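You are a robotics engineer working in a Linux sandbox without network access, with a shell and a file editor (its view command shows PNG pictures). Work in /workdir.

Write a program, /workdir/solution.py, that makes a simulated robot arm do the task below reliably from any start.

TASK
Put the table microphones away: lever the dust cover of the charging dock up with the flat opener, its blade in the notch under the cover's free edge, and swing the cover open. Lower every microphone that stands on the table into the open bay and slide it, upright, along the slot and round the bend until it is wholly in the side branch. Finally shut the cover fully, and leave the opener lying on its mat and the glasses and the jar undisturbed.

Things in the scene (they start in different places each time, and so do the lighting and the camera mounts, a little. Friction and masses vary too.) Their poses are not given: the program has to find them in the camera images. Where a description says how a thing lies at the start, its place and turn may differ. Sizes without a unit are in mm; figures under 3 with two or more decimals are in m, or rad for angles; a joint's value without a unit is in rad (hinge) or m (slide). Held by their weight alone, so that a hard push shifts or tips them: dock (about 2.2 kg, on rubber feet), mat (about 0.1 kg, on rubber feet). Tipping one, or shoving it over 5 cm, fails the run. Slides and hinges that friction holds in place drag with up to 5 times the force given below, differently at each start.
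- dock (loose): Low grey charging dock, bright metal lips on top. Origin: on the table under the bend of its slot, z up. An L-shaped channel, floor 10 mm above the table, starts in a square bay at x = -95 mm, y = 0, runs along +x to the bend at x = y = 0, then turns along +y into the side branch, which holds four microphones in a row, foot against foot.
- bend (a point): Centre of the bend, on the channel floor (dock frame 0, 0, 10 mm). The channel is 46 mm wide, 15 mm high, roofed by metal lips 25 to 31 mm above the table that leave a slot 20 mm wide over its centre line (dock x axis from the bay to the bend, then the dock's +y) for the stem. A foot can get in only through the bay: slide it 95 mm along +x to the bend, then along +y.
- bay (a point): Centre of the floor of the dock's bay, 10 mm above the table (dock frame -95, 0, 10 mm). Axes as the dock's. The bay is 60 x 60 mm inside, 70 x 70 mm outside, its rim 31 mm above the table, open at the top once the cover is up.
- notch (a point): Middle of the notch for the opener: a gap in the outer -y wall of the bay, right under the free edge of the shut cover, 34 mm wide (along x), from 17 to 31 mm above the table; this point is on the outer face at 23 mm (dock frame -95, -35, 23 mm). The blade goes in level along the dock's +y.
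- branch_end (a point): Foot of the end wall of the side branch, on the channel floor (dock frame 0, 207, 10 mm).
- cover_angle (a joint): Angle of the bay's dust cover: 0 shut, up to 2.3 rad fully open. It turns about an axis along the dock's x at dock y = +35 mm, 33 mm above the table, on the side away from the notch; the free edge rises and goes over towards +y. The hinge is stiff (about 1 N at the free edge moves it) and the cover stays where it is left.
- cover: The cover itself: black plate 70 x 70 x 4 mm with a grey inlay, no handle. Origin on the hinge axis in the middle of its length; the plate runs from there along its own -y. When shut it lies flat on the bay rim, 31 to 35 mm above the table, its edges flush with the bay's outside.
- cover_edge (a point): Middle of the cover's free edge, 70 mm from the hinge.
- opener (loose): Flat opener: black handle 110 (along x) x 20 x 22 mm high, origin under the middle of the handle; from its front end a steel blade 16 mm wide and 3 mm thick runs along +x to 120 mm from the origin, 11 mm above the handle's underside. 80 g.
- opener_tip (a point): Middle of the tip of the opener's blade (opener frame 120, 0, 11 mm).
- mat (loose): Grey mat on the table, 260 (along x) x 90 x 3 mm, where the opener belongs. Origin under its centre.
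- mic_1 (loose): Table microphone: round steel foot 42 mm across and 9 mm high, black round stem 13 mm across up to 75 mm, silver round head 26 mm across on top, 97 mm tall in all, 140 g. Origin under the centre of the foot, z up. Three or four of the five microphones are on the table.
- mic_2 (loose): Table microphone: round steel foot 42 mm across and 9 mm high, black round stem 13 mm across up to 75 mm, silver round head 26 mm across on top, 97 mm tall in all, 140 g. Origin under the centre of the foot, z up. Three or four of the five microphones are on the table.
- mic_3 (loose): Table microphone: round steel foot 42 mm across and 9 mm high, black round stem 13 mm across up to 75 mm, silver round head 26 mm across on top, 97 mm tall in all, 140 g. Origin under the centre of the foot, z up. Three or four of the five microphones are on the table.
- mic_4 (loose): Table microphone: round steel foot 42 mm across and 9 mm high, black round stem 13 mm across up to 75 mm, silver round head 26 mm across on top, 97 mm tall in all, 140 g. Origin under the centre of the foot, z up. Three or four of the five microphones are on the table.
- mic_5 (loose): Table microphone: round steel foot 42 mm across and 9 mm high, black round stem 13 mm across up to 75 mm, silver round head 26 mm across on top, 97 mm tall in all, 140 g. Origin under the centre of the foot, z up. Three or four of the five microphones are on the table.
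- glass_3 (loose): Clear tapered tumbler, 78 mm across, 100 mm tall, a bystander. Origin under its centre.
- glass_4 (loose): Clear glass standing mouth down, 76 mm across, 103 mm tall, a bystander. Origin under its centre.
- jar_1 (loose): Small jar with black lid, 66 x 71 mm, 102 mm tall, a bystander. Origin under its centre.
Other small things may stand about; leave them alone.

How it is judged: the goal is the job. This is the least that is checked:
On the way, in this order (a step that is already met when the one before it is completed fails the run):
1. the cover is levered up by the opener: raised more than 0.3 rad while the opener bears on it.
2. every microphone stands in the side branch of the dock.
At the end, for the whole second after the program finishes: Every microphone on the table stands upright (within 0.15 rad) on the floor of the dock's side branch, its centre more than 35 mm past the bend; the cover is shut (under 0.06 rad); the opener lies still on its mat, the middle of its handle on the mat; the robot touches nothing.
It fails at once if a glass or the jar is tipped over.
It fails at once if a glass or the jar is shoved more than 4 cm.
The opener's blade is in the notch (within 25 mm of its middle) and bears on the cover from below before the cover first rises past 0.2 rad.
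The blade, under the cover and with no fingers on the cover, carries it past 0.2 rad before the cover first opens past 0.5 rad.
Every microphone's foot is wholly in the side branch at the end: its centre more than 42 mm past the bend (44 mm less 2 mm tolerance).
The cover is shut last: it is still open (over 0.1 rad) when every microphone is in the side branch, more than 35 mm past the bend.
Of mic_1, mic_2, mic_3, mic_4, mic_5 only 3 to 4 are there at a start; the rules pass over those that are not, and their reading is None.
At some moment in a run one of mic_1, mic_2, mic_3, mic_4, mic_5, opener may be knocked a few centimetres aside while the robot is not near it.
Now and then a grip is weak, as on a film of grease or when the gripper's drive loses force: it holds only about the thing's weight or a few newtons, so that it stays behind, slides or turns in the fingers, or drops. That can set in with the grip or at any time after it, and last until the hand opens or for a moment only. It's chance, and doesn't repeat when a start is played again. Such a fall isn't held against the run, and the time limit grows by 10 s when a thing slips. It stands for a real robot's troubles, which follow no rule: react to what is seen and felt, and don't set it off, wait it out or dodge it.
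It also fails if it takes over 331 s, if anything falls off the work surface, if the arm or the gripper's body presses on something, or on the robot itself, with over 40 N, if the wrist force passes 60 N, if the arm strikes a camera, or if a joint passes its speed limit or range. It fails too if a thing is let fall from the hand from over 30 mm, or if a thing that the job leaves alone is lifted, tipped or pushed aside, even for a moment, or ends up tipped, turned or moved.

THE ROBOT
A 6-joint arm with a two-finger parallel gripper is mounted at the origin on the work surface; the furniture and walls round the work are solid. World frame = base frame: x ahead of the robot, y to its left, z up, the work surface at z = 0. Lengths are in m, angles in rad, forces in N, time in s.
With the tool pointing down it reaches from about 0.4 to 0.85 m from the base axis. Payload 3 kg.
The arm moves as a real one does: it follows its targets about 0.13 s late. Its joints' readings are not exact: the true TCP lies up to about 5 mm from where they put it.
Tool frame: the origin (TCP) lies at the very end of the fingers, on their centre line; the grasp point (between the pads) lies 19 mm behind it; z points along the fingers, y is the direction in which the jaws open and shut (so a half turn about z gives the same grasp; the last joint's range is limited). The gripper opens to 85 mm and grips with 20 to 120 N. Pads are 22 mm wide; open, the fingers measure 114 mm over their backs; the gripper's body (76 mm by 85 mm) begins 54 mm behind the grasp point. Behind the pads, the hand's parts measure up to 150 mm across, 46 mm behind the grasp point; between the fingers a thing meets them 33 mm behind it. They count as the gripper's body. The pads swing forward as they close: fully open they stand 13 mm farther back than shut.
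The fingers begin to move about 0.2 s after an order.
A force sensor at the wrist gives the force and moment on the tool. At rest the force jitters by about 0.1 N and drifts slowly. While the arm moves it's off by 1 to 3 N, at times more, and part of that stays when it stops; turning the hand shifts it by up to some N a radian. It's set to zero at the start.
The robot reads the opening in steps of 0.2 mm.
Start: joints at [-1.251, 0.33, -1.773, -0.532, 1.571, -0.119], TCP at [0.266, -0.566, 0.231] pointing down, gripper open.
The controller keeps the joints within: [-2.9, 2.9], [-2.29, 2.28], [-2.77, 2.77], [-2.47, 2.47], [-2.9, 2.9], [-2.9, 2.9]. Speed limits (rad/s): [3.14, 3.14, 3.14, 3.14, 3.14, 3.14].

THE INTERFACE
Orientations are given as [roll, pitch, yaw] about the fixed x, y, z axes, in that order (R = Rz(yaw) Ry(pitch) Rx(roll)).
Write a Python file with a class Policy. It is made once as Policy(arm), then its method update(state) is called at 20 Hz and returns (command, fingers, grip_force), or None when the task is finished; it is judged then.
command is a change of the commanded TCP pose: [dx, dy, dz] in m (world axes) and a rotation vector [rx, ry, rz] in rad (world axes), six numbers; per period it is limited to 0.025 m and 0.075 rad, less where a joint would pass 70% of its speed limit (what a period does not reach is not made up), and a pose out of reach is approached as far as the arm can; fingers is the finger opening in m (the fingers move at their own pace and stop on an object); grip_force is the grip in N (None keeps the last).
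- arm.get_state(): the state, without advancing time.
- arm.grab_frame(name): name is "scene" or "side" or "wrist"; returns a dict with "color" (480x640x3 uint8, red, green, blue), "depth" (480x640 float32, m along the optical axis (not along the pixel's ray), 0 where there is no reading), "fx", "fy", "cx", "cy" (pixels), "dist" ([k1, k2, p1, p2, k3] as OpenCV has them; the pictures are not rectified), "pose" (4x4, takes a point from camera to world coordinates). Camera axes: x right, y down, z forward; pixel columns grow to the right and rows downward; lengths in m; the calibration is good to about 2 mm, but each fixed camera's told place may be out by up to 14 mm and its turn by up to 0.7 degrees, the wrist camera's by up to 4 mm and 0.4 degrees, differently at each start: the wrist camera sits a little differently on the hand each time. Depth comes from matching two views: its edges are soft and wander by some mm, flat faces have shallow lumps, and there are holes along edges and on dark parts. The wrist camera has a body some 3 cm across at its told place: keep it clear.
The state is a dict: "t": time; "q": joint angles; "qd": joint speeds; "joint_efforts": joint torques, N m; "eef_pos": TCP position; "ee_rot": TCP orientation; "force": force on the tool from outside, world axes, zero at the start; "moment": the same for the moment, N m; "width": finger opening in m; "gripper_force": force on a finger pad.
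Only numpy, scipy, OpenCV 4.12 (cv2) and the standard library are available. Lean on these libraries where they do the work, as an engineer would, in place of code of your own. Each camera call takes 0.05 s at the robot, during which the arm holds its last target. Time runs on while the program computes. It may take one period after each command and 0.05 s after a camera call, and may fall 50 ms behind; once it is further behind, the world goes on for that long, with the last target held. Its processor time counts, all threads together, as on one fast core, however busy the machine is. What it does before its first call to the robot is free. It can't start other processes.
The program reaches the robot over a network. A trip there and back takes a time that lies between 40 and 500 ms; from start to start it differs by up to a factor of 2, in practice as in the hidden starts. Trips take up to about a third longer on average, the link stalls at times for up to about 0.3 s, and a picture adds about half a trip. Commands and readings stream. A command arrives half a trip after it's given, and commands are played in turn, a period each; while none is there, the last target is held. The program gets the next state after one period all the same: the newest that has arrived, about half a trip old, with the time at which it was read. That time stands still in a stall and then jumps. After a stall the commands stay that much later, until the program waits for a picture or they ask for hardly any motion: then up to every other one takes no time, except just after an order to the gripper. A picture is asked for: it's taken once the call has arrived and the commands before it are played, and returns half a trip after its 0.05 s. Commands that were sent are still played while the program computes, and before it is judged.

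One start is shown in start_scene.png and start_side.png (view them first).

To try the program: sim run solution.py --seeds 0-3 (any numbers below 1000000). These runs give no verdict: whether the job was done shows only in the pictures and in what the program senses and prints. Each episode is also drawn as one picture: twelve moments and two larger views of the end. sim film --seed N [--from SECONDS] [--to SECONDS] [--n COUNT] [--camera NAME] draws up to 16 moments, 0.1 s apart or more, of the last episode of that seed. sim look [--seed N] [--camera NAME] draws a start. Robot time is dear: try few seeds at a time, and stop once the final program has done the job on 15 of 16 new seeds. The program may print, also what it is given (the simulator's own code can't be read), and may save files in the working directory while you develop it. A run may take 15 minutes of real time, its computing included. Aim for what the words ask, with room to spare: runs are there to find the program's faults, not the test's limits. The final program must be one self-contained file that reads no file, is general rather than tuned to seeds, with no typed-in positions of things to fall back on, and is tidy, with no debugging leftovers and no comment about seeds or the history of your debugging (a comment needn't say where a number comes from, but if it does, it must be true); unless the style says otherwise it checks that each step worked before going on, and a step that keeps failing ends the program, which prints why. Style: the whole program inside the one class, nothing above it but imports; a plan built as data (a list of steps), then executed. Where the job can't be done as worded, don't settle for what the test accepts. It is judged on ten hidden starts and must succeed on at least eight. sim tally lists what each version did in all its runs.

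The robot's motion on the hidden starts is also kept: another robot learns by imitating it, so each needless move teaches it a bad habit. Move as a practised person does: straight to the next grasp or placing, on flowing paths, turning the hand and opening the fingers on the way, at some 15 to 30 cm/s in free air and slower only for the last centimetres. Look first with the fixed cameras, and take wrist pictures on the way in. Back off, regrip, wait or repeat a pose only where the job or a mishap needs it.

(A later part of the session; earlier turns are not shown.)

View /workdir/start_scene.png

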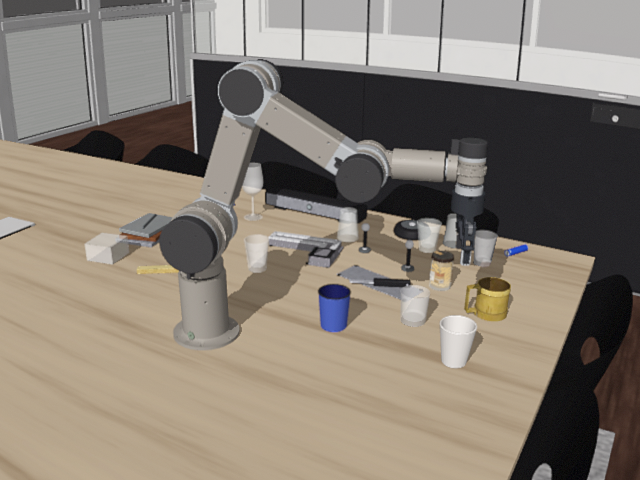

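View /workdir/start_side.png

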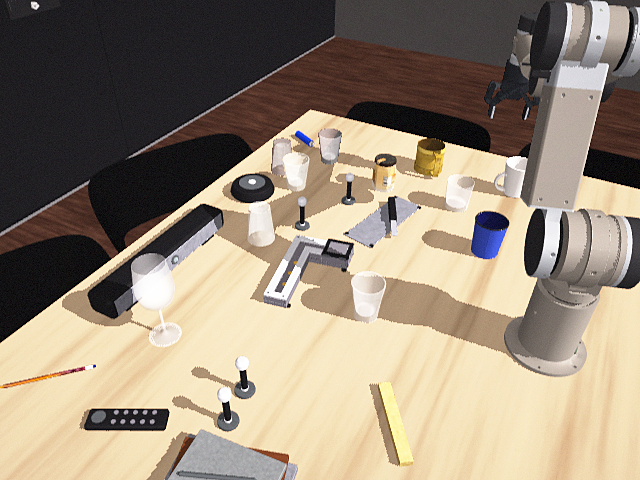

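```bash
cd /workdir; cat > v.py <<'E'
from util import *
log,fr=pickle.load(open('data/p1_1076.pkl','rb'))
f=fr[11];P=cloud(f)
im=np.zeros((900,1800,3),np.uint8)
for j,(u,v) in enumerate([(220,95),(478,130),(160,320)]):
    c=P[v,u];Q=P.reshape(-1,3);Q=Q[np.hypot(*(Q[:,:2]-c[:2]).T)<.03]
    top=Q[Q[:,2]>np.percentile(Q[Q[:,2]>.08,2],90)].mean(0);print(top)
    r=np.hypot(*(Q[:,:2]-top[:2]).T)
    for a,z in zip(r,Q[:,2]): cv2.circle(im,(int(j*600+a*8000),int(880-z*8000)),0,(255,255,255))
    cv2.circle(im,(j*600,int(880-(top[2]-.013)*8000)),104,(0,0,255))
cv2.imwrite('a.png',im)
f=fr[3];P=cloud(f)
Q=P[60:310,370:480].reshape(-1,3);Q=Q[(Q[:,2]>.007)&(Q[:,2]<.04)]
c=Q.mean(0);_,_,V=np.linalg.svd(Q[:,:2]-c[:2],full_matrices=False);L=(Q[:,:2]-c[:2])@V.T
im=np.zeros((700,1800,3),np.uint8)
for l,z in zip(L,Q[:,2]):
    cv2.circle(im,(int(900+l[0]*7000),int(300-z*7000)),0,(255,255,255));cv2.circle(im,(int(900+l[0]*7000),int(500+l[1]*7000)),0,(255,255,255) if z>.022 else (0,0,255))
cv2.imwrite('b.png',im)
E
python3 v.py
```

View /workdir/a.png

View /workdir/b.png

```text
[0.4320748  0.43682321 0.09760855]
[0.56675962 0.42034804 0.09628546]
[0.39910783 0.3230708  0.17918779]
```

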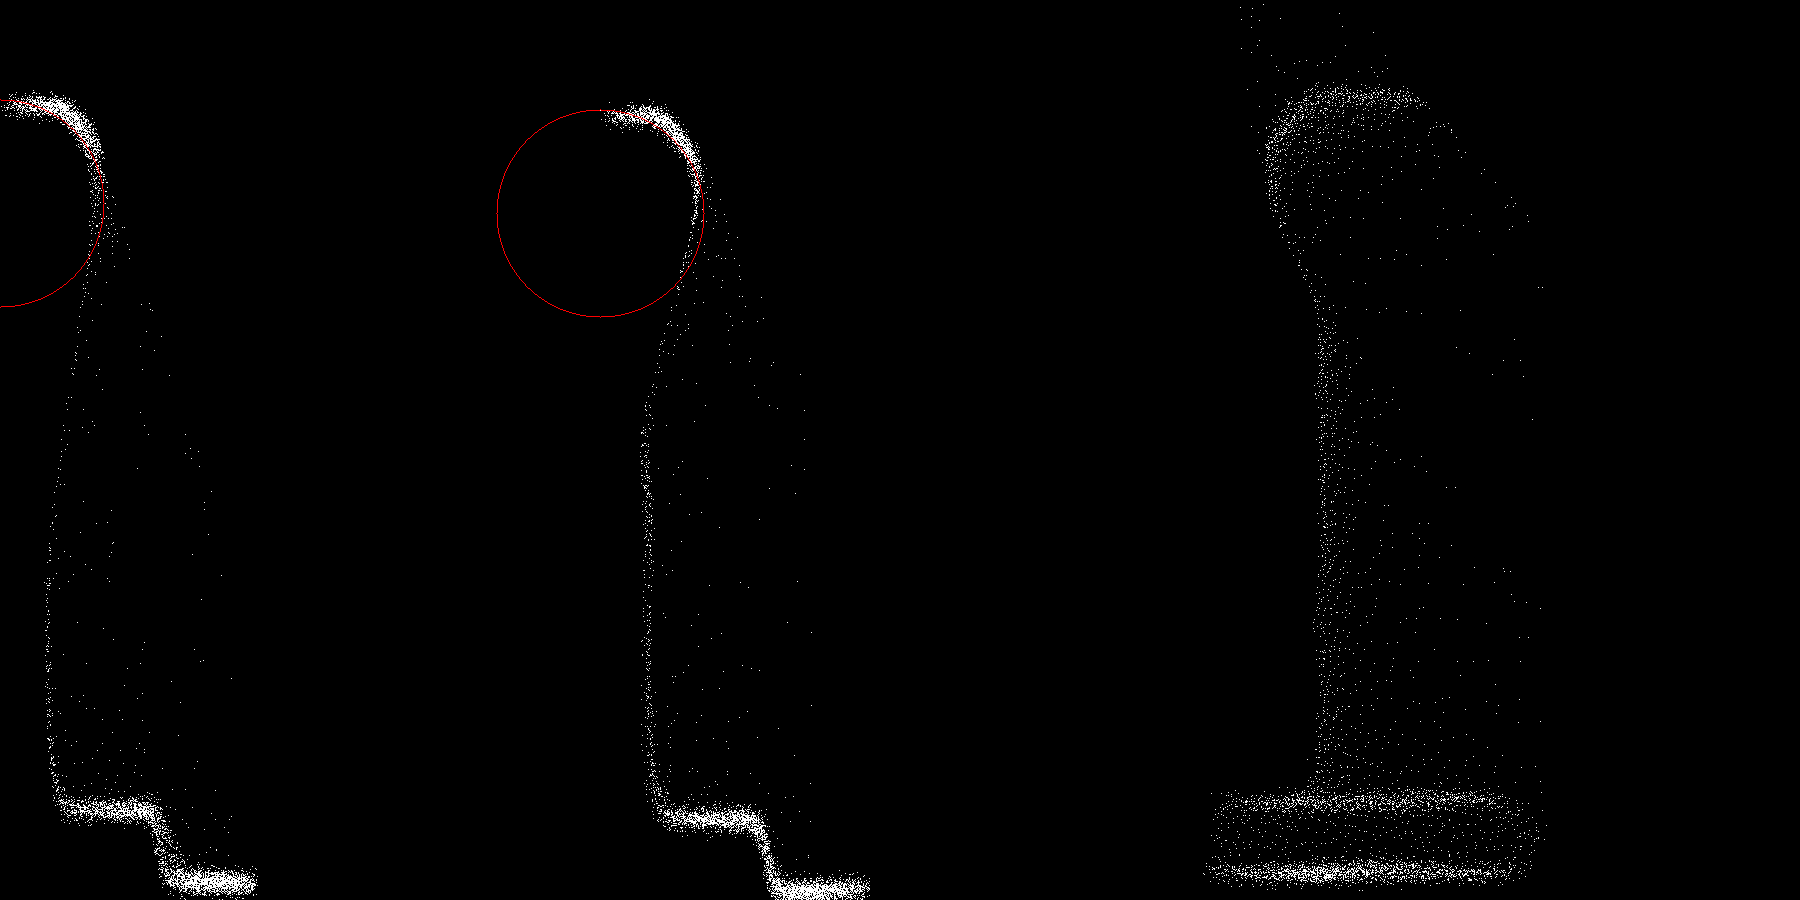

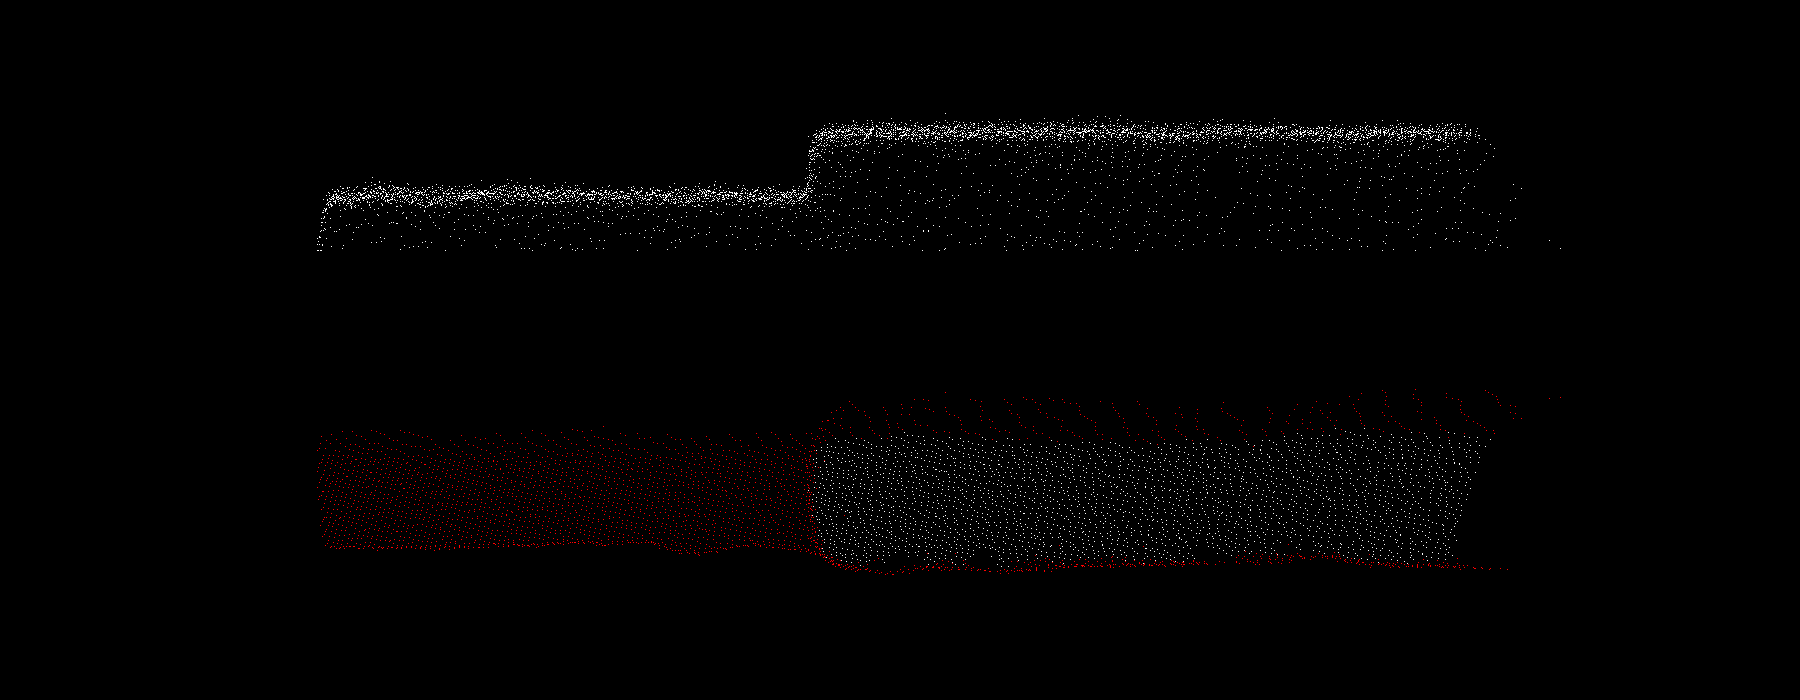

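```bash
cd /workdir; cat > solution.py <<'E'
from types import SimpleNamespace

import cv2
import numpy as np
from scipy.optimize import least_squares
from scipy.spatial import ConvexHull
from scipy.spatial.transform import Rotation


class Policy:
    """Levers the dock's cover open, stows the microphones and shuts the cover.

    Lengths are in m and heights are counted from the table. A hand pose is
    [x, y, z, yaw, pitch]; at zero pitch the fingers point down, and the wrist
    camera sits on the side that yaw points to. A flat pose is [x, y, yaw].
    Steps are generators that yield one command a period and raise Mishap when
    their check fails; they start by looking, so they can simply be run again.
    """

    class Mishap(Exception):
        """A step did not do what it should."""

    PERIOD = 0.05
    ATTEMPTS = 5
    FAST, NEAR, SLIDE, CREEP = 0.28, 0.10, 0.10, 0.04
    ACCELERATION = 0.7
    TURN_RADIUS = 0.22              # a radian of turn counts as this much path
    WRIST_RANGE = 2.8

    # Dock, in its own frame.
    BAY_X, FLOOR, RIM = -0.095, 0.010, 0.031
    HINGE_Y, HINGE_Z, COVER_LENGTH = 0.035, 0.033, 0.070
    NOTCH_Y, NOTCH_Z = -0.035, 0.024
    LEVER_RADIUS, OPEN_ANGLE = 0.056, 1.95
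    LAST_PLACE, PLACE_PITCH, IN_BRANCH = 0.1835, 0.0435, 0.046
    DOCK_OUTLINE = np.array([(-130, -35), (-60, -35), (-60, -28), (28, -28), (28, 212),
                             (-28, 212), (-28, 28), (-60, 28), (-60, 35), (-130, 35)]) / 1000
    LIPS_OUTLINE = np.array([(-60, -28), (28, -28), (28, 212), (-28, 212), (-28, 28), (-60, 28),
                             (-60, 10), (-10, 10), (-10, 197), (10, 197), (10, -10),
                             (-60, -10)]) / 1000

    # Opener and mat.
    OPENER_OUTLINE = np.array([(-55, -10), (55, -10), (55, -8), (120, -8), (120, 8), (55, 8),
                               (55, 10), (-55, 10)]) / 1000
    MAT_OUTLINE = np.array([(-130, -45), (130, -45), (130, 45), (-130, 45)]) / 1000
    HANDLE_END, TIP, HANDLE_TOP, BLADE_TOP, MAT_TOP = 0.055, 0.120, 0.022, 0.0125, 0.003
    OPENER_HOLD = np.array([0.032, 0.0, 0.003])     # the TCP in the opener's frame
    OPENER_GRIP = 110

    # Microphone.
    MIC_HEIGHT, HEAD_RADIUS, FOOT_RADIUS, FOOT_TOP = 0.097, 0.013, 0.021, 0.009
    MIC_HOLD = 0.070                # height of the TCP above the foot's underside
    MIC_GRIP = 45

    # Hand, in the tool frame.
    PAD_EDGE, PAD_ROOT = 0.011, -0.0515
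    FULL_OPENING, OPENING = 0.085, 0.050

    # Map of what stands on the table.
    MAP_CORNER, MAP_CELL, MAP_SHAPE = np.array([0.0, -0.8]), 0.005, (320, 220)

    def __init__(self, arm):
        cv2.setNumThreads(1)
        self.arm = arm
        self.state = None
        self.pose = None            # commanded hand pose, as the joints count it
        self.sag = 0.0              # how much lower the hand is than the joints say
        self.fingers, self.grip = self.FULL_OPENING, self.MIC_GRIP
        self.rays = {}
        self.told_mount = self.mount = None
        self.dock = self.mat = self.opener = None
        self.cover = 0.0
        self.mics = []
        self.bystanders = None      # points on the things that are left alone
        self.held = None            # "opener", or one of self.mics
        self.hold = None            # 4x4 pose of the held opener in the tool frame
        self.plan = [("survey the table", self._survey)]
        self.commands = self._execute()

    def update(self, state):
        self.state = state
        command = next(self.commands, None)
        return None if command is None else (command, self.fingers, self.grip)

    # ------------------------------------------------------------------ plan

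    def _job(self):
        """The steps that follow the survey."""
        return [("lever the cover open", self._open_cover),
                ("lay the opener on its mat", self._return_opener),
                *self._stowing(self.mics),
                ("check the table", self._check_table),
                ("shut the cover", self._shut_cover)]

    def _stowing(self, mics):
        """One step for each microphone, those nearest to the bay first."""
        bay = self._place(self.dock, [self.BAY_X, 0])
        mics = sorted(mics, key=lambda mic: np.linalg.norm(mic.top[:2] - bay))
        return [(f"stow microphone {mic.number}", self._stow, mic) for mic in mics]

    def _execute(self):
        """Runs the plan; a step may return further steps, which come next."""
        self.pose = np.r_[self.state["eef_pos"], self.state["ee_rot"][2], 0.0]
        while self.plan:
            name, step, *arguments = self.plan.pop(0)
            for attempt in range(1, self.ATTEMPTS + 1):
                try:
                    self.plan[:0] = (yield from step(*arguments)) or []
                    print(f"{self.state['t']:5.1f} s  done: {name}")
                    break
                except self.Mishap as mishap:
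                    print(f"{self.state['t']:5.1f} s  {name}, attempt {attempt}: {mishap}")
            else:
                print(f"Giving up: could not {name} in {self.ATTEMPTS} attempts.")
                return

    # ----------------------------------------------------------------- steps

    def _survey(self):
        """Calibrates the wrist camera and finds everything roughly with the side camera."""
        yield from self._wait(1)
        if self.mount is None:
            self._calibrate_wrist()
        view = self._look("side")
        self.dock = self._find_dock(view)
        self.mat = self._find_mat(view)
        self.opener = np.r_[self.mat[:2], self.dock[2] + np.pi / 2]
        self.mics = [SimpleNamespace(number=i + 1, top=top, stowed=False)
                     for i, top in enumerate(self._spot_mics(view))]
        if not self.mics:
            raise self.Mishap("no microphone in sight")
        self.bystanders = self._find_bystanders(view)
        return self._job()

    def _take_opener(self):
        """Looks for the opener with the wrist camera and grips its handle."""
        if self.held is not None:
            return
        self.fingers = self.OPENING + 0.01
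        above = self._place(self.opener, [-0.035, 0])
        yield from self._travel([*above, 0.13, self._wrist_yaw(self.opener[2], above), 0])
        view = self._look()
        self._refine_mat(view)
        opener = self._find_opener(view)
        self.opener = np.r_[opener[:2, 3], np.arctan2(opener[1, 0], opener[0, 0])]
        point = self._apply(opener, self.OPENER_HOLD)
        grasp = np.r_[point, self._wrist_yaw(self.opener[2], point), -np.arcsin(opener[2, 0])]
        self.fingers = self.OPENING - 0.005
        yield from self._move([(grasp + [0, 0, 0.035, 0, 0], self.FAST), (grasp, self.NEAR)])
        yield from self._close(0.020, self.OPENER_GRIP)
        self.held = "opener"
        self.hold = np.linalg.inv(self._matrix(grasp)) @ opener

    def _opener_pose(self, tip, yaw):
        """The hand pose that holds the opener level with its blade's top at `tip`."""
        opener = np.eye(4)
        opener[:3, :3] = Rotation.from_euler("z", yaw).as_matrix()
        opener[:3, 3] = tip - opener[:3, :3] @ [self.TIP, 0, self.BLADE_TOP]
        tool = opener @ np.linalg.inv(self.hold)
        return np.r_[tool[:3, 3], self._wrist_yaw(yaw, tip), -np.arcsin(tool[2, 0])]

    def _open_cover(self):
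        """Puts the blade into the notch and carries the cover round its hinge."""
        def blade(y, z):
            return self._opener_pose(self._place(self.dock, [self.BAY_X, y, z]),
                                     self.dock[2] + np.pi / 2)

        yield from self._take_opener()
        yield from self._travel(blade(self.NOTCH_Y - 0.010, 0.105), lift=0.025,
                                guard=self._keep_hold)
        view = self._look()
        self._refine_dock(view, rough=True)
        self._measure_blade(view)
        level = self.NOTCH_Z + 0.0015
        path = [(blade(self.NOTCH_Y - 0.014, level + 0.025), self.FAST),
                (blade(self.NOTCH_Y - 0.014, level), self.NEAR),
                (blade(self.HINGE_Y - self.LEVER_RADIUS, level), self.CREEP)]
        for angle in np.linspace(0, self.OPEN_ANGLE, 14):
            path.append((blade(*self._on_cover(angle, self.LEVER_RADIUS, -0.002)),
                         self.CREEP if angle < 0.35 else self.NEAR))
        yield from self._move(path, blend=0.006, guard=self._careful(20))
        yield from self._wait(3)
        view = self._look()
        self._refine_dock(view)
        self.cover = self._cover_angle(view)
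        if self.cover < 1.65:
            raise self.Mishap(f"the cover only opened to {self.cover:.2f} rad")

    def _return_opener(self):
        """Lays the opener lengthwise in the middle of its mat."""
        yield from self._take_opener()
        yaw = self.pose[3] + (self.mat[2] - self.pose[3] + np.pi / 2) % np.pi - np.pi / 2
        spot = np.r_[self.mat[:2], yaw]
        half = (self.TIP + self.HANDLE_END) / 2
        tip = self._place(spot, [half, 0, self.MAT_TOP + self.BLADE_TOP + 0.001])
        down = self._opener_pose(tip, yaw)
        yield from self._travel(down + [0, 0, 0.025, 0, 0], then=[(down, self.NEAR)],
                                guard=self._keep_hold, leaving_cover=True)
        yield from self._release()
        self.opener = np.r_[self._place(spot, [half - self.TIP, 0]), yaw]

    def _stow(self, mic):
        """Brings one microphone from wherever it stands to its place in the branch."""
        yield from self._take_mic(mic)
        if self._in_channel(mic.top):
            foot = np.array([0, 0, -self.MIC_HOLD])
        else:
            foot = yield from self._carry_to_bay(mic)
        yield from self._slide(mic, foot)

    def _take_mic(self, mic):
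        """Looks at the microphone from above and grips its head."""
        self.fingers = self.OPENING
        yaw = self._free_yaw(mic, mic.top)
        above = self._place(np.r_[mic.top[:2], yaw], [-0.012, 0])
        yield from self._travel([*above, mic.top[2] + 0.04, yaw, 0], lift=0.02)
        view = self._look()
        if not self._track(mic, view, 0.10):
            raise self.Mishap("the microphone is not where it was")
        grasp = np.r_[mic.top - [0, 0, self.MIC_HEIGHT - self.MIC_HOLD],
                      self._free_yaw(mic, mic.top), 0]
        yield from self._move([(grasp + [0, 0, 0.040, 0, 0], self.FAST), (grasp, self.NEAR)],
                              blend=0.012)
        yield from self._close(2 * self.HEAD_RADIUS, self.MIC_GRIP)
        self.held = mic

    def _mic_pose(self, foot, x, y, z, turn=0.0):
        """The hand pose that puts the held foot at a point of the dock's frame."""
        point = self._place(self.dock, [x, y, z])
        yaw = self._wrist_yaw(self.dock[2] + np.pi / 2 + turn, point)
        return np.r_[point - self._place([0, 0, yaw], foot), yaw, 0]

    def _carry_to_bay(self, mic):
        """Holds the microphone over the bay; returns its foot's place relative to the hand."""
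        foot = np.array([0, 0, -self.MIC_HOLD])
        hover = self._mic_pose(foot, self.BAY_X, 0, self.RIM + 0.015)
        yield from self._travel(hover, lift=0.02, guard=self._keep_hold)
        yield from self._wait(2)
        view = self._look()
        self._refine_dock(view)
        return self._measure_foot(view)

    def _slide(self, mic, foot):
        """Lowers the foot into the channel, slides it to its place and checks it there."""
        place = min([self.LAST_PLACE] + [self._local(self.dock, other.top)[1] - self.PLACE_PITCH
                                         for other in self.mics if other.stowed])
        place = max(place, self.IN_BRANCH + 0.005)
        spot = self._place(self.dock, [0, place, self.FLOOR + self.MIC_HEIGHT])
        turn = self._wrap(self._free_yaw(mic, spot) - self.dock[2] - np.pi / 2)
        glide = self.FLOOR + 0.0025
        route = [(self.BAY_X, 0, glide, 0, self.NEAR), (-0.055, 0, glide, 0, 0.06),
                 (0, 0, glide, 0, self.SLIDE), (0, 0.025, glide, 0, self.SLIDE),
                 (0, place - 0.015, glide, turn, self.SLIDE),
                 (0, place, self.FLOOR + 0.0005, turn, 0.06)]
        path = [(self._mic_pose(foot, *point), speed) for *point, speed in route]
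        yield from self._move(path, blend=0.008, guard=self._careful(20))
        yield from self._release()
        view = self._look()
        self._refine_dock(view)
        mic.top = spot
        if not self._track(mic, view, 0.03):
            raise self.Mishap("the microphone did not arrive in the branch")
        mic.stowed = True

    def _check_table(self):
        """Looks once more for anything left to do."""
        yield from self._wait(0)
        view = self._look("side")

    def _shut_cover(self):
        """Pushes the cover over from behind with the shut fingers and presses it home."""
        def finger(y, z):
            point = self._place(self.dock, [self.BAY_X, y + self.PAD_EDGE, z])
            return np.r_[point, self._wrist_yaw(self.dock[2] + np.pi / 2, point), 0]

        edge_y, edge_z = self._on_cover(self.cover, self.COVER_LENGTH, 0.002)
        behind = max(edge_y, self.HINGE_Y) + 0.012
        start = min(self.cover, np.pi / 2)
        level = self._on_cover(start, self.LEVER_RADIUS, 0.002)[1]
        above = finger(behind, edge_z + 0.022)
        path = [(finger(behind, level), self.NEAR)]
        for angle in np.linspace(start, 0.01, 12):
            path.append((finger(*self._on_cover(angle, self.LEVER_RADIUS, 0.002)),
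                         self.CREEP if angle < 0.2 else self.NEAR))
        yield from self._travel(above, lift=0.04, then=path, fingers=0.0)
        force = self.state["force"][2]
        for _ in range(7):
            yield from self._wait(10)
            print(self.pose[2], self.state["eef_pos"][2], self.state["force"])
            if self.state["force"][2] - force > 20:
                break
            yield from self._move([(self._here() - [0, 0, 0.0005, 0, 0], self.CREEP)])
        self.fingers = self.OPENING
        yield from self._move([(self._here() + [0, 0, 0.09, 0, 0], self.FAST)])
        self.cover = self._cover_angle(self._look())
        if self.cover > 0.03:
            raise self.Mishap(f"the cover is still open by {self.cover:.2f} rad")

    # ---------------------------------------------------------------- motion

    def _here(self):
        """The commanded hand pose, its height counted from the table."""
        return self.pose - [0, 0, self.sag, 0, 0]

    def _wait(self, periods):
        for _ in range(periods):
            yield np.zeros(6)

    def _move(self, path, blend=0.025, guard=None, on_the_way=None):
        """Flows through (pose, speed) waypoints with rounded corners, from rest to rest.

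        `guard` is called each period; `on_the_way` too, with the pose reached.
        """
        scale = np.array([1, 1, 1, self.TURN_RADIUS, self.TURN_RADIUS])
        knots, speeds = [self._here() * scale], []
        for pose, speed in path:
            if np.linalg.norm(pose * scale - knots[-1]) > 1e-4:
                knots.append(pose * scale)
                speeds.append(speed)
        if not speeds:
            return
        legs = np.diff(knots, axis=0)
        lengths = np.linalg.norm(legs, axis=1)
        cuts = np.r_[0, np.minimum(blend, np.minimum(lengths[:-1], lengths[1:]) / 2), 0]
        points, limits = [knots[0]], [0.0]
        for i, (leg, length, speed) in enumerate(zip(legs, lengths, speeds)):
            leave, corner = knots[i + 1] - leg / length * cuts[i + 1], knots[i + 1]
            straight = np.linalg.norm(leave - points[-1])
            if straight > 1e-6:
                count = int(straight / 0.002) + 2
                points.extend(np.linspace(points[-1], leave, count + 1)[1:])
                limits.extend([speed] * count)
            if i + 1 < len(legs):
                onward = legs[i + 1] / lengths[i + 1]
                bend = np.linalg.norm(onward - leg / length) + 1e-6
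                limit = np.sqrt(self.ACCELERATION * cuts[i + 1] / bend)
                for u in np.linspace(0, 1, 9)[1:]:
                    points.append((1 - u) ** 2 * leave + 2 * u * (1 - u) * corner
                                  + u ** 2 * (corner + onward * cuts[i + 1]))
                    limits.append(min(limit, speed if u <= 0.5 else speeds[i + 1]))
        limits[-1] = 0.0
        points, squares = np.array(points), np.square(limits)
        steps = np.linalg.norm(np.diff(points, axis=0), axis=1)
        gain = 2 * self.ACCELERATION * np.r_[0, np.cumsum(steps)]
        squares = np.minimum.accumulate(squares - gain) + gain
        squares = np.minimum.accumulate((squares + gain)[::-1])[::-1] - gain
        pace = np.sqrt(np.maximum(squares, 1e-8))
        times = np.r_[0, np.cumsum(2 * steps / (pace[:-1] + pace[1:]))]
        ticks = np.linspace(0, times[-1], int(times[-1] / self.PERIOD) + 2)[1:]
        poses = np.column_stack([np.interp(ticks, times, axis) for axis in points.T]) / scale
        for pose in poses:
            if guard:
                guard()
            if on_the_way:
                on_the_way(pose)
            pose = pose + [0, 0, self.sag, 0, 0]
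            turn = self._matrix(pose)[:3, :3] @ self._matrix(self.pose)[:3, :3].T
            command = np.r_[pose[:3] - self.pose[:3], Rotation.from_matrix(turn).as_rotvec()]
            self.pose = pose
            yield command

    def _travel(self, goal, lift=0.0, then=(), guard=None, fingers=None, leaving_cover=False):
        """Goes straight to `goal`, arching over what is in the way, and on through `then`."""
        start, goal = self._here(), np.array(goal, float)
        shares = np.linspace(0, 1, int(np.linalg.norm(goal[:2] - start[:2]) / 0.01) + 5)
        line = start + np.outer(shares, goal - start)
        heights = self._height_map(0.015, self.held, cover=not leaving_cover)
        needed = line[:, 2] + self._intrusion(line, heights) + 0.014
        needed[0] = max(needed[0], start[2] + lift)
        needed[-1] = max(needed[-1], goal[2])
        line[:, 2] = needed
        hull = ConvexHull(np.r_[np.c_[shares, needed], [[0, -9], [1, -9]]])
        arch = line[sorted(i for i in hull.vertices if i < len(line))]
        path = [(pose, self.FAST) for pose in (*arch, goal)]

        def set_fingers(pose):
            if fingers is not None and pose[2] > arch[0, 2] - 0.01:
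                self.fingers = fingers

        yield from self._move(path + list(then), guard=guard, on_the_way=set_fingers)

    def _close(self, width, force):
        """Shuts the fingers and checks that they have met something this wide."""
        self.fingers, self.grip = 0.0, force
        widths = []
        for _ in range(60):
            yield from self._wait(1)
            widths.append((self.state["t"], self.state["width"]))
            earlier = [w for t, w in widths if t <= self.state["t"] - 0.08]
            if earlier and abs(earlier[-1] - widths[-1][1]) < 0.0005 and earlier[-1] < width + 0.008:
                break
        self.held_width = self.state["width"]
        if abs(self.held_width - width) > 0.004:
            yield from self._release()
            raise self.Mishap(f"the fingers closed to {self.held_width * 1000:.0f} mm")

    def _release(self):
        """Opens the fingers and waits until they are off the thing."""
        self.fingers, self.held = self.OPENING, None
        yield from self._wait(6)

    def _keep_hold(self):
        if self.state["width"] < self.held_width - 0.005:
            self.held = None
            raise self.Mishap("it slipped out of the fingers")

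    def _careful(self, limit):
        """A guard against losing the load and against a force over `limit`."""
        rest = self.state["force"].copy()

        def guard():
            self._keep_hold()
            force = np.linalg.norm(self.state["force"] - rest)
            if force > limit:
                raise self.Mishap(f"met a force of {force:.0f} N")
        return guard

    def _wrist_yaw(self, yaw, point):
        """`yaw`, counted so that the last joint stays nearest to its middle at `point`."""
        bearing = np.arctan2(point[1], point[0])
        return bearing + self._wrap(yaw - bearing)

    # ------------------------------------------------------------- clearance

    def _height_map(self, margin, leave_out=None, cover=True):
        """Heights of everything on the table, each widened by `margin`."""
        points = [self.bystanders]
        for mic in self.mics:
            if mic is not leave_out:
                points.append(self._box(-0.01, 0.01, -0.01, 0.01, 0, 0) + mic.top)
        solid = [self._box(-0.13, 0.028, -0.03, 0.03, self.RIM, self.RIM, 0.005),
                 self._box(-0.028, 0.028, 0, 0.212, self.RIM, self.RIM, 0.005)]
        if cover:
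            solid += [self._box(-0.13, -0.06, y, y, z, z, 0.005) for y, z in
                      (self._on_cover(self.cover, r, 0) for r in np.linspace(0, 0.07, 15))]
        points = np.vstack(points + [self._place(self.dock, np.vstack(solid))])
        heights = np.zeros(self.MAP_SHAPE, np.float32)
        np.maximum.at(heights, self._map_cells(points), points[:, 2].astype(np.float32))
        size = 2 * round(margin / self.MAP_CELL) + 1
        return cv2.dilate(heights, cv2.getStructuringElement(cv2.MORPH_ELLIPSE, (size, size)))

    def _map_cells(self, points):
        cells = ((points[..., :2] - self.MAP_CORNER) / self.MAP_CELL).astype(int)
        return (np.clip(cells[..., 1], 0, self.MAP_SHAPE[0] - 1),
                np.clip(cells[..., 0], 0, self.MAP_SHAPE[1] - 1))

    def _intrusion(self, poses, heights):
        """For each pose, how far the hand and its load would dip into the height map."""
        half = self.fingers / 2 if self.held is None else self.held_width / 2
        parts = [self._box(-0.012, 0.012, -half - 0.014, half + 0.014, 0, 0),
                 self._box(-0.020, 0.020, -half - 0.026, half + 0.026, -0.04, -0.04),
                 self._box(-0.020, 0.020, -0.072, 0.072, -0.058, -0.058),
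                 self._box(-0.038, 0.038, -0.042, 0.042, -0.073, -0.073),
                 self._box(-0.045, 0.045, -0.045, 0.045, -0.16, -0.16),
                 self._box(0.060, 0.092, -0.015, 0.020, -0.127, -0.127)]
        if self.held == "opener":
            parts.append(self._apply(self.hold, self._box(-0.055, 0.12, -0.01, 0.01, 0, 0)))
        elif self.held is not None:
            disc = self._box(-0.021, 0.021, -0.021, 0.021, self.MIC_HOLD, self.MIC_HOLD, 0.007)
            parts.append(disc[np.hypot(disc[:, 0], disc[:, 1]) < 0.023])
        parts = np.vstack(parts)
        points = np.array([self._apply(self._matrix(pose), parts) for pose in poses])
        return (heights[self._map_cells(points)] - points[..., 2]).max(axis=1)

    def _free_yaw(self, mic, top):
        """The hand's yaw for holding a head at `top`: jaws across the branch if there is room."""
        turns = np.array([0, 0.3, -0.3, 0.6, -0.6, 0.9, -0.9, -1.2, -1.57])
        yaws = self._wrist_yaw(self.dock[2] + np.pi / 2 + turns, top)
        poses = np.array([[*top[:2], top[2] - self.MIC_HEIGHT + self.MIC_HOLD, yaw, 0]
                          for yaw in yaws])
        held, fingers = self.held, self.fingers
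        self.held, self.fingers = None, self.OPENING
        depths = np.array([self._intrusion(poses, self._height_map(margin, mic))
                           for margin in (0.005, 0.010, 0.015)])
        self.held, self.fingers = held, fingers
        cost = (depths > -0.005).sum(axis=0) + 0.1 * np.abs(turns)
        cost[np.abs(yaws - np.arctan2(top[1], top[0])) > self.WRIST_RANGE] = np.inf
        return yaws[cost.argmin()]

    # --------------------------------------------------------------- cameras

    def _camera_points(self, name, frame):
        """The picture's points in the camera's frame, NaN where there is no depth."""
        if name not in self.rays:
            rows, columns = frame["depth"].shape
            pixels = np.dstack(np.meshgrid(np.arange(columns), np.arange(rows))).astype(np.float32)
            flat = cv2.undistortPoints(pixels.reshape(-1, 1, 2), self._intrinsics(frame),
                                       frame["dist"]).reshape(rows, columns, 2)
            self.rays[name] = np.dstack([flat, np.ones((rows, columns), np.float32)])
        depth = np.where(frame["depth"] > 0, frame["depth"], np.float32("nan"))
        return self.rays[name] * depth[..., None]

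    @staticmethod
    def _intrinsics(frame):
        return np.array([[frame["fx"], 0, frame["cx"]], [0, frame["fy"], frame["cy"]], [0, 0, 1]])

    def _calibrate_wrist(self):
        """Corrects the wrist camera's told mount by where it sees the open finger pads."""
        def peak(values):
            if len(values) < 20:
                raise self.Mishap("the finger pads are not in sight")
            counts, edges = np.histogram(values, np.arange(-0.1, 0.1, 0.0003))
            value = edges[np.convolve(counts, np.ones(3), "same").argmax()]
            for _ in range(4):
                value = values[np.abs(values - value) < 0.0007].mean()
            return value

        frame = self.arm.grab_frame("wrist")
        tool = np.eye(4)
        tool[:3, :3] = Rotation.from_euler("xyz", self.state["ee_rot"]).as_matrix()
        tool[:3, 3] = self.state["eef_pos"]
        told = np.linalg.inv(tool) @ frame["pose"]
        points = cv2.transform(self._camera_points("wrist", frame), told[:3]).reshape(-1, 3)
        points = points[(np.abs(points[:, 0]) < 0.018) & (np.abs(points[:, 2] + 0.039) < 0.019)]
        corners = []
        for side in (1, -1):
            x, y, z = points[np.abs(points[:, 1] * side - 0.046) < 0.012].T
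            face = peak(y[z > -0.044])
            rim = np.abs((y - face) * side - 0.0035) < 0.002
            front = peak(x[rim & (z > -0.044)])
            corners.append([front, face, peak(z[rim & (x < front - 0.0015)])])
        across = np.subtract(*corners)
        fix = np.eye(4)
        fix[:3, :3] = Rotation.from_euler("z", np.arctan2(across[0], across[1])).as_matrix()
        fix[:3, 3] = [self.PAD_EDGE, 0, self.PAD_ROOT] - fix[:3, :3] @ np.mean(corners, axis=0)
        self.told_mount, self.mount = told, fix @ told

    def _look(self, name="wrist"):
        """Takes a picture and returns its points, levelled so that the table lies at z = 0."""
        frame = self.arm.grab_frame(name)
        camera = tool = frame["pose"]
        if name == "wrist":
            tool = camera @ np.linalg.inv(self.told_mount)
            camera = tool @ self.mount
        seen = self._camera_points(name, frame)
        colour = frame["color"].astype(np.float32)
        wood = colour[..., 0] > 1.14 * colour[..., 2] + 3
        table = self._apply(camera, seen[::4, ::4][wood[::4, ::4]])
        table = table[(np.abs(table[:, 2]) < 0.04) & (np.hypot(*table[:, :2].T) < 0.95)]
        level = np.eye(4)
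        level[2, 3] = -self.sag
        if len(table) > 500:
            terms = np.c_[table[:, :2] - tool[:2, 3], np.ones(len(table))]
            misfit = table[:, 2] - np.median(table[:, 2])
            for _ in range(5):
                good = np.abs(misfit) <= 3.5 * np.median(np.abs(misfit))
                plane = np.linalg.solve(terms[good].T @ terms[good], terms[good].T @ table[good, 2])
                misfit = table[:, 2] - terms @ plane
            level[:3, :3] = Rotation.from_rotvec([-plane[1], plane[0], 0]).as_matrix()
            level[:3, 3] = tool[:3, 3] - level[:3, :3] @ tool[:3, 3] - [0, 0, plane[2]]
            if name == "wrist":
                self.sag = plane[2]
        camera, tool = level @ camera, level @ tool
        depth, kernel = frame["depth"], np.ones((3, 3), np.uint8)
        nearest = cv2.erode(np.where(depth > 0, depth, np.float32(9)), kernel)
        smooth = (depth > 0) & (cv2.dilate(depth, kernel) - nearest < 0.03 * depth)
        if name == "wrist":
            x, y, z = cv2.split(cv2.transform(seen, self.mount[:3]))
            hand = (z < 0.003) & (np.abs(x) < 0.025) & (np.abs(y) > self._half_gap())
            smooth &= ~(hand | ((z < -0.04) & (np.abs(x) < 0.05)))
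        return SimpleNamespace(frame=frame, camera=camera, tool=tool, colour=colour, wood=wood,
                               smooth=smooth, points=cv2.transform(seen, camera[:3]))

    def _half_gap(self):
        return (self.fingers if self.held is None else self.held_width) / 2 - 0.006

    def _sample(self, view, image, points):
        """The values of `image` where the camera sees the rows x columns of world `points`."""
        seen = self._apply(np.linalg.inv(view.camera), points)
        flat = seen[..., :2] / seen[..., 2:]
        k1, k2, _, _, k3 = view.frame["dist"]
        r2 = np.minimum((flat ** 2).sum(axis=-1, keepdims=True), 2)
        flat = flat * (1 + r2 * (k1 + r2 * (k2 + r2 * k3)))
        matrix = self._intrinsics(view.frame)
        pixels = (flat * matrix.diagonal()[:2] + matrix[:2, 2]).astype(np.float32)
        return cv2.remap(np.ascontiguousarray(image, np.float32), pixels, None, cv2.INTER_LINEAR,
                         borderValue=np.nan)

    # ------------------------------------------------------------ perception

    def _match(self, inside, outside, outline, centre, reach, yaws, cell):
        """The flat pose within `reach` of `centre` at which `outline` holds the points
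        `inside` and is bordered by the points `outside`, and the area that agrees."""
        half = int((np.linalg.norm(outline, axis=1).max() + 0.02) / cell)
        size = 2 * (half + int(reach / cell)) + 1
        corner = np.asarray(centre[:2]) - size // 2 * cell
        evidence = np.zeros((size, size), np.float32)
        for points, sign in ((outside, -1), (inside, 1)):
            cells = np.round((points[:, :2] - corner) / cell).astype(int)
            cells = cells[((cells >= 0) & (cells < size)).all(axis=1)]
            evidence[cells[:, 1], cells[:, 0]] = sign
        border = np.ones((2 * int(0.012 / cell) + 1,) * 2, np.uint8)
        best, pose = -np.inf, None
        for yaw in yaws:
            shape = np.zeros((2 * half + 1,) * 2, np.float32)
            corners = self._place([0, 0, yaw], outline) / cell + half
            cv2.fillPoly(shape, [np.round(corners * 16).astype(np.int32)], 1, shift=4)
            scores = cv2.matchTemplate(evidence, 2 * shape - cv2.dilate(shape, border), cv2.TM_CCORR)
            _, score, _, where = cv2.minMaxLoc(scores)
            if score > best:
                best, pose = score, np.r_[corner + (np.array(where) + half) * cell, yaw]
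        return pose, best * cell ** 2

    def _search(self, inside, outside, outline, centre, reach, yaws):
        """A coarse match followed by a finer one."""
        pose, _ = self._match(inside, outside, outline, centre, reach, yaws, 0.010)
        return self._match(inside, outside, outline, pose, 0.016,
                           pose[2] + np.linspace(-0.12, 0.12, 9), 0.004)

    @staticmethod
    def _between(view, low, high, mask=True):
        z = view.points[..., 2]
        return view.points[(z > low) & (z < high) & mask]

    def _find_dock(self, view):
        pose, area = self._search(self._between(view, 0.018, 0.045), self._between(view, -0.02, 0.010),
                                  self.DOCK_OUTLINE, (0.55, 0), 0.4, np.arange(-np.pi, np.pi, 0.15))
        if area < 0.010:
            raise self.Mishap("the dock is not in sight")
        return pose

    def _mat_evidence(self, view):
        return (self._between(view, -0.010, 0.011, ~view.wood),
                self._between(view, -0.02, 0.02, view.wood))

    def _find_mat(self, view):
        pose, area = self._search(*self._mat_evidence(view), self.MAT_OUTLINE, (0.55, 0), 0.45,
                                  np.arange(0, np.pi, 0.15))
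        if area < 0.010:
            raise self.Mishap("the mat is not in sight")
        return pose

    def _refine_mat(self, view):
        pose, area = self._match(*self._mat_evidence(view), self.MAT_OUTLINE, self.mat, 0.04,
                                 self.mat[2] + np.linspace(-0.075, 0.075, 7), 0.002)
        if area > 0.015:
            if not hasattr(self, "shifted"):
                self.shifted = True
                self.dock[:2] += pose[:2] - self.mat[:2]
                self._shift(pose[:2] - self.mat[:2])
            self.mat = pose

    def _shift(self, offset):
        """Moves what only the side camera has seen by that camera's error."""
        self.bystanders[:, :2] += offset
        for mic in self.mics:
            mic.top[:2] += offset

    def _refine_dock(self, view, rough=False):
        """Fits the dock to the edges of its bright lips, after a match by height if `rough`."""
        if rough:
            pose, area = self._match(self._between(view, 0.027, 0.038, view.smooth),
                                     self._between(view, -0.01, 0.004), self.DOCK_OUTLINE, self.dock,
                                     0.04, self.dock[2] + np.linspace(-0.06, 0.06, 7), 0.002)
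            if area < 0.002:
                raise self.Mishap("the wrist camera does not see the dock")
            self._shift(pose[:2] - self.dock[:2])
            self.dock = pose
        points, normals = [], []
        for a, b in zip(self.LIPS_OUTLINE, np.roll(self.LIPS_OUTLINE, -1, axis=0)):
            length = np.linalg.norm(b - a)
            if max(a[0], b[0]) > -0.05:
                along = np.arange(0.004, length - 0.003, 0.002)[:, None]
                points.append(a + along * (b - a) / length)
                normals.append(np.tile(np.array([b[1] - a[1], a[0] - b[0]]) / length, (len(along), 1)))
        points, normals = np.vstack(points), np.vstack(normals)
        start = self.dock.copy()
        for reach in (0.005, 0.002):
            offsets = np.arange(-reach, reach + 1e-6, 0.00025)
            rim = np.c_[points, np.full(len(points), self.RIM)]
            outward = np.c_[normals, np.zeros(len(points))]
            lines = self._place(self.dock, rim[:, None] + offsets[:, None] * outward[:, None])
            blue = self._sample(view, view.colour[..., 2], lines)
            sides = self._place(self.dock, rim[:, None] + np.c_[[-0.005, 0.005]] * outward[:, None])
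            inner, outer = self._sample(view, view.points[..., 2], sides).T
            eye = self._local(self.dock, view.camera[:3, 3]) - rim
            fall = np.nan_to_num(blue[:, :-4] - blue[:, 4:])
            usable = (((eye * outward).sum(axis=1) < 0.1 * eye[:, 2])
                      & (np.abs(inner - self.RIM) < 0.004) & (outer < self.RIM - 0.004)
                      & np.isfinite(blue).all(axis=1) & (fall.max(axis=1) > 0.08 * blue[:, 0]))
            if usable.sum() < 15:
                return
            weights = np.maximum(fall - 0.6 * fall.max(axis=1, keepdims=True), 0)[usable]
            found = weights @ offsets[2:-2] / weights.sum(axis=1)
            edges = self._place(self.dock, points[usable] + found[:, None] * normals[usable])

            def misfit(pose):
                across = ((self._local(pose, edges) - points[usable]) * normals[usable]).sum(axis=1)
                return np.r_[across, (pose - start) * [0.1, 0.1, 0.02]] * 1000

            self.dock = least_squares(misfit, self.dock, loss="soft_l1", f_scale=0.4,
                                      x_scale=[1, 1, 10]).x
            self.debug = usable.sum(), np.median(np.abs(misfit(self.dock)))

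    def _on_cover(self, angle, radius, out):
        """Dock y and z of the point `radius` from the hinge and `out` above the cover's middle."""
        return (self.HINGE_Y - radius * np.cos(angle) + out * np.sin(angle),
                self.HINGE_Z + radius * np.sin(angle) + out * np.cos(angle))

    def _cover_angle(self, view):
        """The cover's angle, from the points on the strips beside its inlay and the blade."""
        x, y, z = self._local(self.dock, self._between(view, 0.033, 0.11, view.smooth)).T
        y, z = self.HINGE_Y - y, z - self.HINGE_Z
        radius = np.hypot(y, z)
        on_cover = (np.abs(np.abs(x - self.BAY_X) - 0.024) < 0.008) & (np.abs(radius - 0.051) < 0.021)
        if on_cover.sum() < 30:
            raise self.Mishap("the cover is not in sight")
        angles = np.arctan2(z, y)[on_cover]
        eye = self._local(self.dock, view.camera[:3, 3])
        facing = np.sign(np.arctan2(eye[2] - self.HINGE_Z, self.HINGE_Y - eye[1]) - np.median(angles))
        return np.median(angles - facing * 0.002 / radius[on_cover])

    def _in_channel(self, top):
        """Whether a head at `top` belongs to a microphone that stands in the dock."""
        x, y, z = self._local(self.dock, top)
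        first_leg = -0.115 < x < 0.01 and abs(y) < 0.02
        return (first_leg or (abs(x) < 0.015 and 0 < y < 0.2)) and abs(z - 0.107) < 0.006

    def _over_dock(self, points, margin):
        x, y = self._local(self.dock, points[..., :2]).T
        return (((np.abs(x + 0.051) < 0.079 + margin) & (np.abs(y) < 0.035 + margin))
                | ((np.abs(x) < 0.028 + margin) & (np.abs(y - 0.092) < 0.120 + margin)))

    def _clusters(self, points, cell):
        """Splits points into groups that touch when seen from above."""
        if not len(points):
            return []
        cells = ((points[:, :2] - points[:, :2].min(axis=0)) / cell).astype(int)
        grid = np.zeros(cells.max(axis=0) + 1, np.uint8)
        grid[tuple(cells.T)] = 1
        count, labels = cv2.connectedComponents(grid)
        labels = labels[tuple(cells.T)]
        return [points[labels == label] for label in range(1, count)]

    def _spot_mics(self, view):
        """Tops of the microphones that a fixed camera sees: small heads on dark stems."""
        points = self._between(view, 0.068, 0.16)
        points = points[(np.abs(np.hypot(*points[:, :2].T) - 0.62) < 0.3) & (points[:, 0] > 0.1)]
        grey, tops = view.colour.mean(axis=2), []
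        for group in self._clusters(points, 0.006):
            if len(group) < 8 or not 0.078 < group[:, 2].max() < 0.112:
                continue
            sight = np.median(group, axis=0) - view.camera[:3, 3]
            ahead = sight[:2] / np.linalg.norm(sight[:2])
            side = np.array([-ahead[1], ahead[0], 0])
            if np.ptp(group @ side) > 0.036 or np.ptp(group[:, :2] @ ahead) > 0.06:
                continue
            head = view.camera[:3, 3] + sight * (0.086 - view.camera[2, 3]) / sight[2]
            stem = (head + np.outer(np.linspace(-0.055, -0.03, 6), [0, 0, 1])[:, None]
                    + np.outer(np.linspace(-0.006, 0.006, 7), side))
            darkest = np.median(self._sample(view, grey, stem).min(axis=1))
            if darkest < 0.65 * self._sample(view, grey, head[None, None])[0, 0]:
                tops.append(np.r_[head[:2], self.MIC_HEIGHT])
        return tops

    def _find_bystanders(self, view):
        """Points on all that stands on the table apart from the robot and the job's things."""
        points = self._between(view, 0.015, 0.24, view.smooth)
        points = points[(np.abs(np.hypot(*points[:, :2].T) - 0.6) < 0.42) & (points[:, 0] > 0)]
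        robot = (np.hypot(*(points[:, :2] - self.pose[:2]).T) < 0.12) & (points[:, 2] > 0.15)
        mat = (np.abs(self._local(self.mat, points[:, :2])) < [0.15, 0.08]).all(axis=1)
        known = robot | ((mat | self._over_dock(points, 0.025)) & (points[:, 2] < 0.05))
        for mic in self.mics:
            known |= np.hypot(*(points[:, :2] - mic.top[:2]).T) < 0.035
        return points[~known]

    def _find_heads(self, view):
        """Tops of the upright microphones in a wrist picture."""
        tops = []
        for group in self._clusters(self._between(view, 0.086, 0.135, view.smooth), 0.003):
            height = np.percentile(group[:, 2], 85) if len(group) > 150 else 0
            cap = group[np.abs(group[:, 2] - height) < 0.004, :2]
            if height > 0.09 and len(cap) > 100:
                centre, sides, _ = cv2.minAreaRect(cap)
                if 0.016 < min(sides) and max(sides) < 0.028:
                    tops.append(np.r_[cv2.minEnclosingCircle(cap)[0], height])
        return tops

    def _track(self, mic, view, reach):
        """Moves `mic` to the nearest head in the picture that no other one accounts for."""
        tops = [top for top in self._find_heads(view)
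                if not any(np.linalg.norm(top - other.top) < 0.025
                           for other in self.mics if other is not mic)]
        top = min(tops, key=lambda top: np.linalg.norm(top - mic.top), default=None)
        if top is None or np.linalg.norm(top - mic.top) > reach:
            return False
        mic.top = top
        return True

    def _measure_foot(self, view):
        """The middle of the held foot's underside, ahead of, left of and above the TCP."""
        hand = np.r_[view.tool[:2, 3], np.arctan2(view.tool[1, 0], view.tool[0, 0])]
        top = view.tool[2, 3] - self.MIC_HOLD + self.FOOT_TOP
        points = self._local(hand, self._between(view, top - 0.018, top + 0.008, view.smooth))
        points = points[(np.abs(points[:, 0]) < 0.034) & (np.abs(points[:, 1]) < 0.027)]
        if len(points) < 500:
            raise self.Mishap("the foot is not under the hand")
        height = np.median(points[:, 2])
        disc = points[np.abs(points[:, 2] - height) < 0.002, :2].astype(np.float32)
        rim = cv2.convexHull(disc)[:, 0].astype(float)
        fit = least_squares(lambda c: (np.hypot(*(rim - c[:2]).T) - c[2]) * 1000,
                            [*rim.mean(axis=0), self.FOOT_RADIUS], loss="cauchy", f_scale=0.5).x
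        self.debug = fit
        return np.r_[fit[:2], height - self.FOOT_TOP - view.tool[2, 3]]

    def _find_opener(self, view):
        """The 4x4 pose of the opener near where it was last seen."""
        raised = self._between(view, 0.008, 0.07, view.smooth)
        raised = raised[~(self._over_dock(raised, 0.004) & (raised[:, 2] < 0.038))]
        middle = (self.TIP - self.HANDLE_END) / 2
        outline = self.OPENER_OUTLINE - [middle, 0]
        flat = self._between(view, -0.01, 0.006)[::3]
        pose, _ = self._match(raised, flat, outline, self.opener, 0.15, np.arange(0, np.pi, 0.1), 0.005)
        for _ in range(2):
            along, across, z = self._local(pose, raised).T
            strip = (np.abs(along) < 0.11) & (np.abs(across) < 0.016)
            if strip.sum() < 800:
                raise self.Mishap("the opener is not in sight")
            slope, offset = np.polyfit(along[strip], across[strip], 1)
            pose = np.r_[self._place(pose, [0, offset]), pose[2] + np.arctan(slope)]
        along, across, z = self._local(pose, raised).T
        strip = (np.abs(along) < 0.11) & (np.abs(across) < 0.005)
        along, z = along[strip][::3], z[strip][::3]
        fits = []
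        for sign in (1, -1):
            for shoulder in np.arange(-0.03, 0.06, 0.001):
                ahead = sign * along - shoulder
                tops = z + (self.HANDLE_TOP - self.BLADE_TOP) * (ahead > 0)
                slope = np.cov(ahead, tops)[0, 1] / ahead.var()
                height = np.median(tops - slope * ahead)
                error = np.minimum(np.abs(tops - slope * ahead - height), 0.004)
                error[(ahead > 0.07) | (ahead < -0.115)] = 0.004
                fits.append((error.mean(), sign, shoulder, slope, height))
        error, sign, shoulder, slope, height = min(fits)
        self.debug = min(fits)
        if error > 0.0015:
            raise self.Mishap("the opener does not lie flat")
        opener = np.eye(4)
        opener[:3, :3] = Rotation.from_euler(
            "ZY", [pose[2] + np.pi * (sign < 0), -np.arctan(slope)]).as_matrix()
        opener[:3, 3] = (self._place(pose, [sign * shoulder, 0, height])
                         - opener[:3, :3] @ [self.HANDLE_END, 0, self.HANDLE_TOP])
        return opener

    def _measure_blade(self, view):
        """Updates how the opener sits in the hand from the blade's top face."""
        x, y, z = self._apply(np.linalg.inv(view.tool), view.points[view.smooth]).T
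        blade = (np.abs(y) < 0.005) & (x > 0.038) & (x < 0.12) & (np.abs(z) < 0.05)
        if blade.sum() < 300:
            raise self.Mishap("the blade is not ahead of the hand")
        slope, offset = np.polyfit(x[blade], z[blade], 1)
        tip = np.percentile(x[blade], 99.5) + 0.001
        hold = np.eye(4)
        hold[:3, :3] = Rotation.from_euler("YX", [-np.arctan(slope), np.pi]).as_matrix()
        hold[:3, 3] = [tip, 0, offset + slope * tip] - hold[:3, :3] @ [self.TIP, 0, self.BLADE_TOP]
        self.hold = hold

    # -------------------------------------------------------------- geometry

    @staticmethod
    def _wrap(angle):
        return (angle + np.pi) % (2 * np.pi) - np.pi

    @staticmethod
    def _matrix(pose):
        """The 4x4 tool frame of a hand pose."""
        matrix = np.eye(4)
        matrix[:3, :3] = Rotation.from_euler("xyz", [np.pi, pose[4], pose[3]]).as_matrix()
        matrix[:3, 3] = pose[:3]
        return matrix

    @staticmethod
    def _apply(matrix, points):
        return np.asarray(points) @ matrix[:3, :3].T + matrix[:3, 3]

    @staticmethod
    def _place(pose, points):
        """Points given in a flat pose's frame, in the world; heights stay as they are."""
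        points = np.array(points, float)
        c, s = np.cos(pose[2]), np.sin(pose[2])
        points[..., :2] = points[..., :2] @ [[c, s], [-s, c]] + pose[:2]
        return points

    @staticmethod
    def _local(pose, points):
        """The inverse of _place."""
        points = np.array(points, float)
        c, s = np.cos(pose[2]), np.sin(pose[2])
        points[..., :2] = (points[..., :2] - pose[:2]) @ [[c, -s], [s, c]]
        return points

    @staticmethod
    def _box(x0, x1, y0, y1, z0, z1, step=0.008):
        """A grid of points that fills a box."""
        axes = [np.linspace(a, b, int(np.ceil((b - a) / step)) + 1)
                for a, b in ((x0, x1), (y0, y1), (z0, z1))]
        return np.stack(np.meshgrid(*axes), axis=-1).reshape(-1, 3)
E
cat > off.py <<'E'
from util import *
import time, importlib, solution
from solution import Policy
np.set_printoptions(precision=4,suppress=True,linewidth=200)
class Arm:
    def grab_frame(s,n): return s.f[n]
def mk(d):
    a=Arm();a.f=dict(d);p=Policy(a);p.state=d['state'];p.pose=np.r_[p.state['eef_pos'],p.state['ee_rot'][2],0];return p
def fin(g):
    try:
        while 1: next(g)
    except StopIteration as e: return e.value
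if __name__=='__main__':
  ims=[]
  for fn in sorted(glob.glob('data/s0_*')):
    p=mk(pickle.load(open(fn,'rb')));t=time.process_time()
    fin(p._survey());t=time.process_time()-t
    spot=p._place(p.dock,[0,.1835,.107])
    print(fn[-8:-4],round(t,2),p.dock,p.mat,len(p.mics),[round(float(p._free_yaw(m,m.top)-p.dock[2]-np.pi/2),2) for m in p.mics],round(p._free_yaw(p.mics[0],spot)-p.dock[2]-np.pi/2,2))
    ims.append(hcol(p._height_map(0.0),0,.2)[50:270,30:200][::-1])
  cv2.imwrite('a.png',cv2.resize(np.vstack([np.hstack(ims[i:i+8]) for i in (0,8,16)]),None,fx=1.4,fy=1.4))
  for fn in ['data/p1_1076.pkl','data/p1_1077.pkl']:
    log,fr=pickle.load(open(fn,'rb'))
    p=mk({'state':log[0][0],'side':fr[0],'wrist':fr[1]});fin(p._survey());print(p.dock,p.mat,[m.top for m in p.mics])
    for i in range(2,12):
        p.arm.f['wrist']=fr[i];t=time.process_time();v=p._look()
        if i<4: p._refine_mat(v);o=p._find_opener(v);print(p.mat,o[:3,3],o[:3,0],p.debug)
        elif i<10: p._refine_dock(v,i==4);print(i,v.tool[:3,3],p.dock,p.debug,p.sag,p._cover_angle(v))
        else: print(p._find_heads(v))
        print('   t',round(time.process_time()-t,3))
E
OMP_NUM_THREADS=1 OPENBLAS_NUM_THREADS=1 python3 off.py
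```

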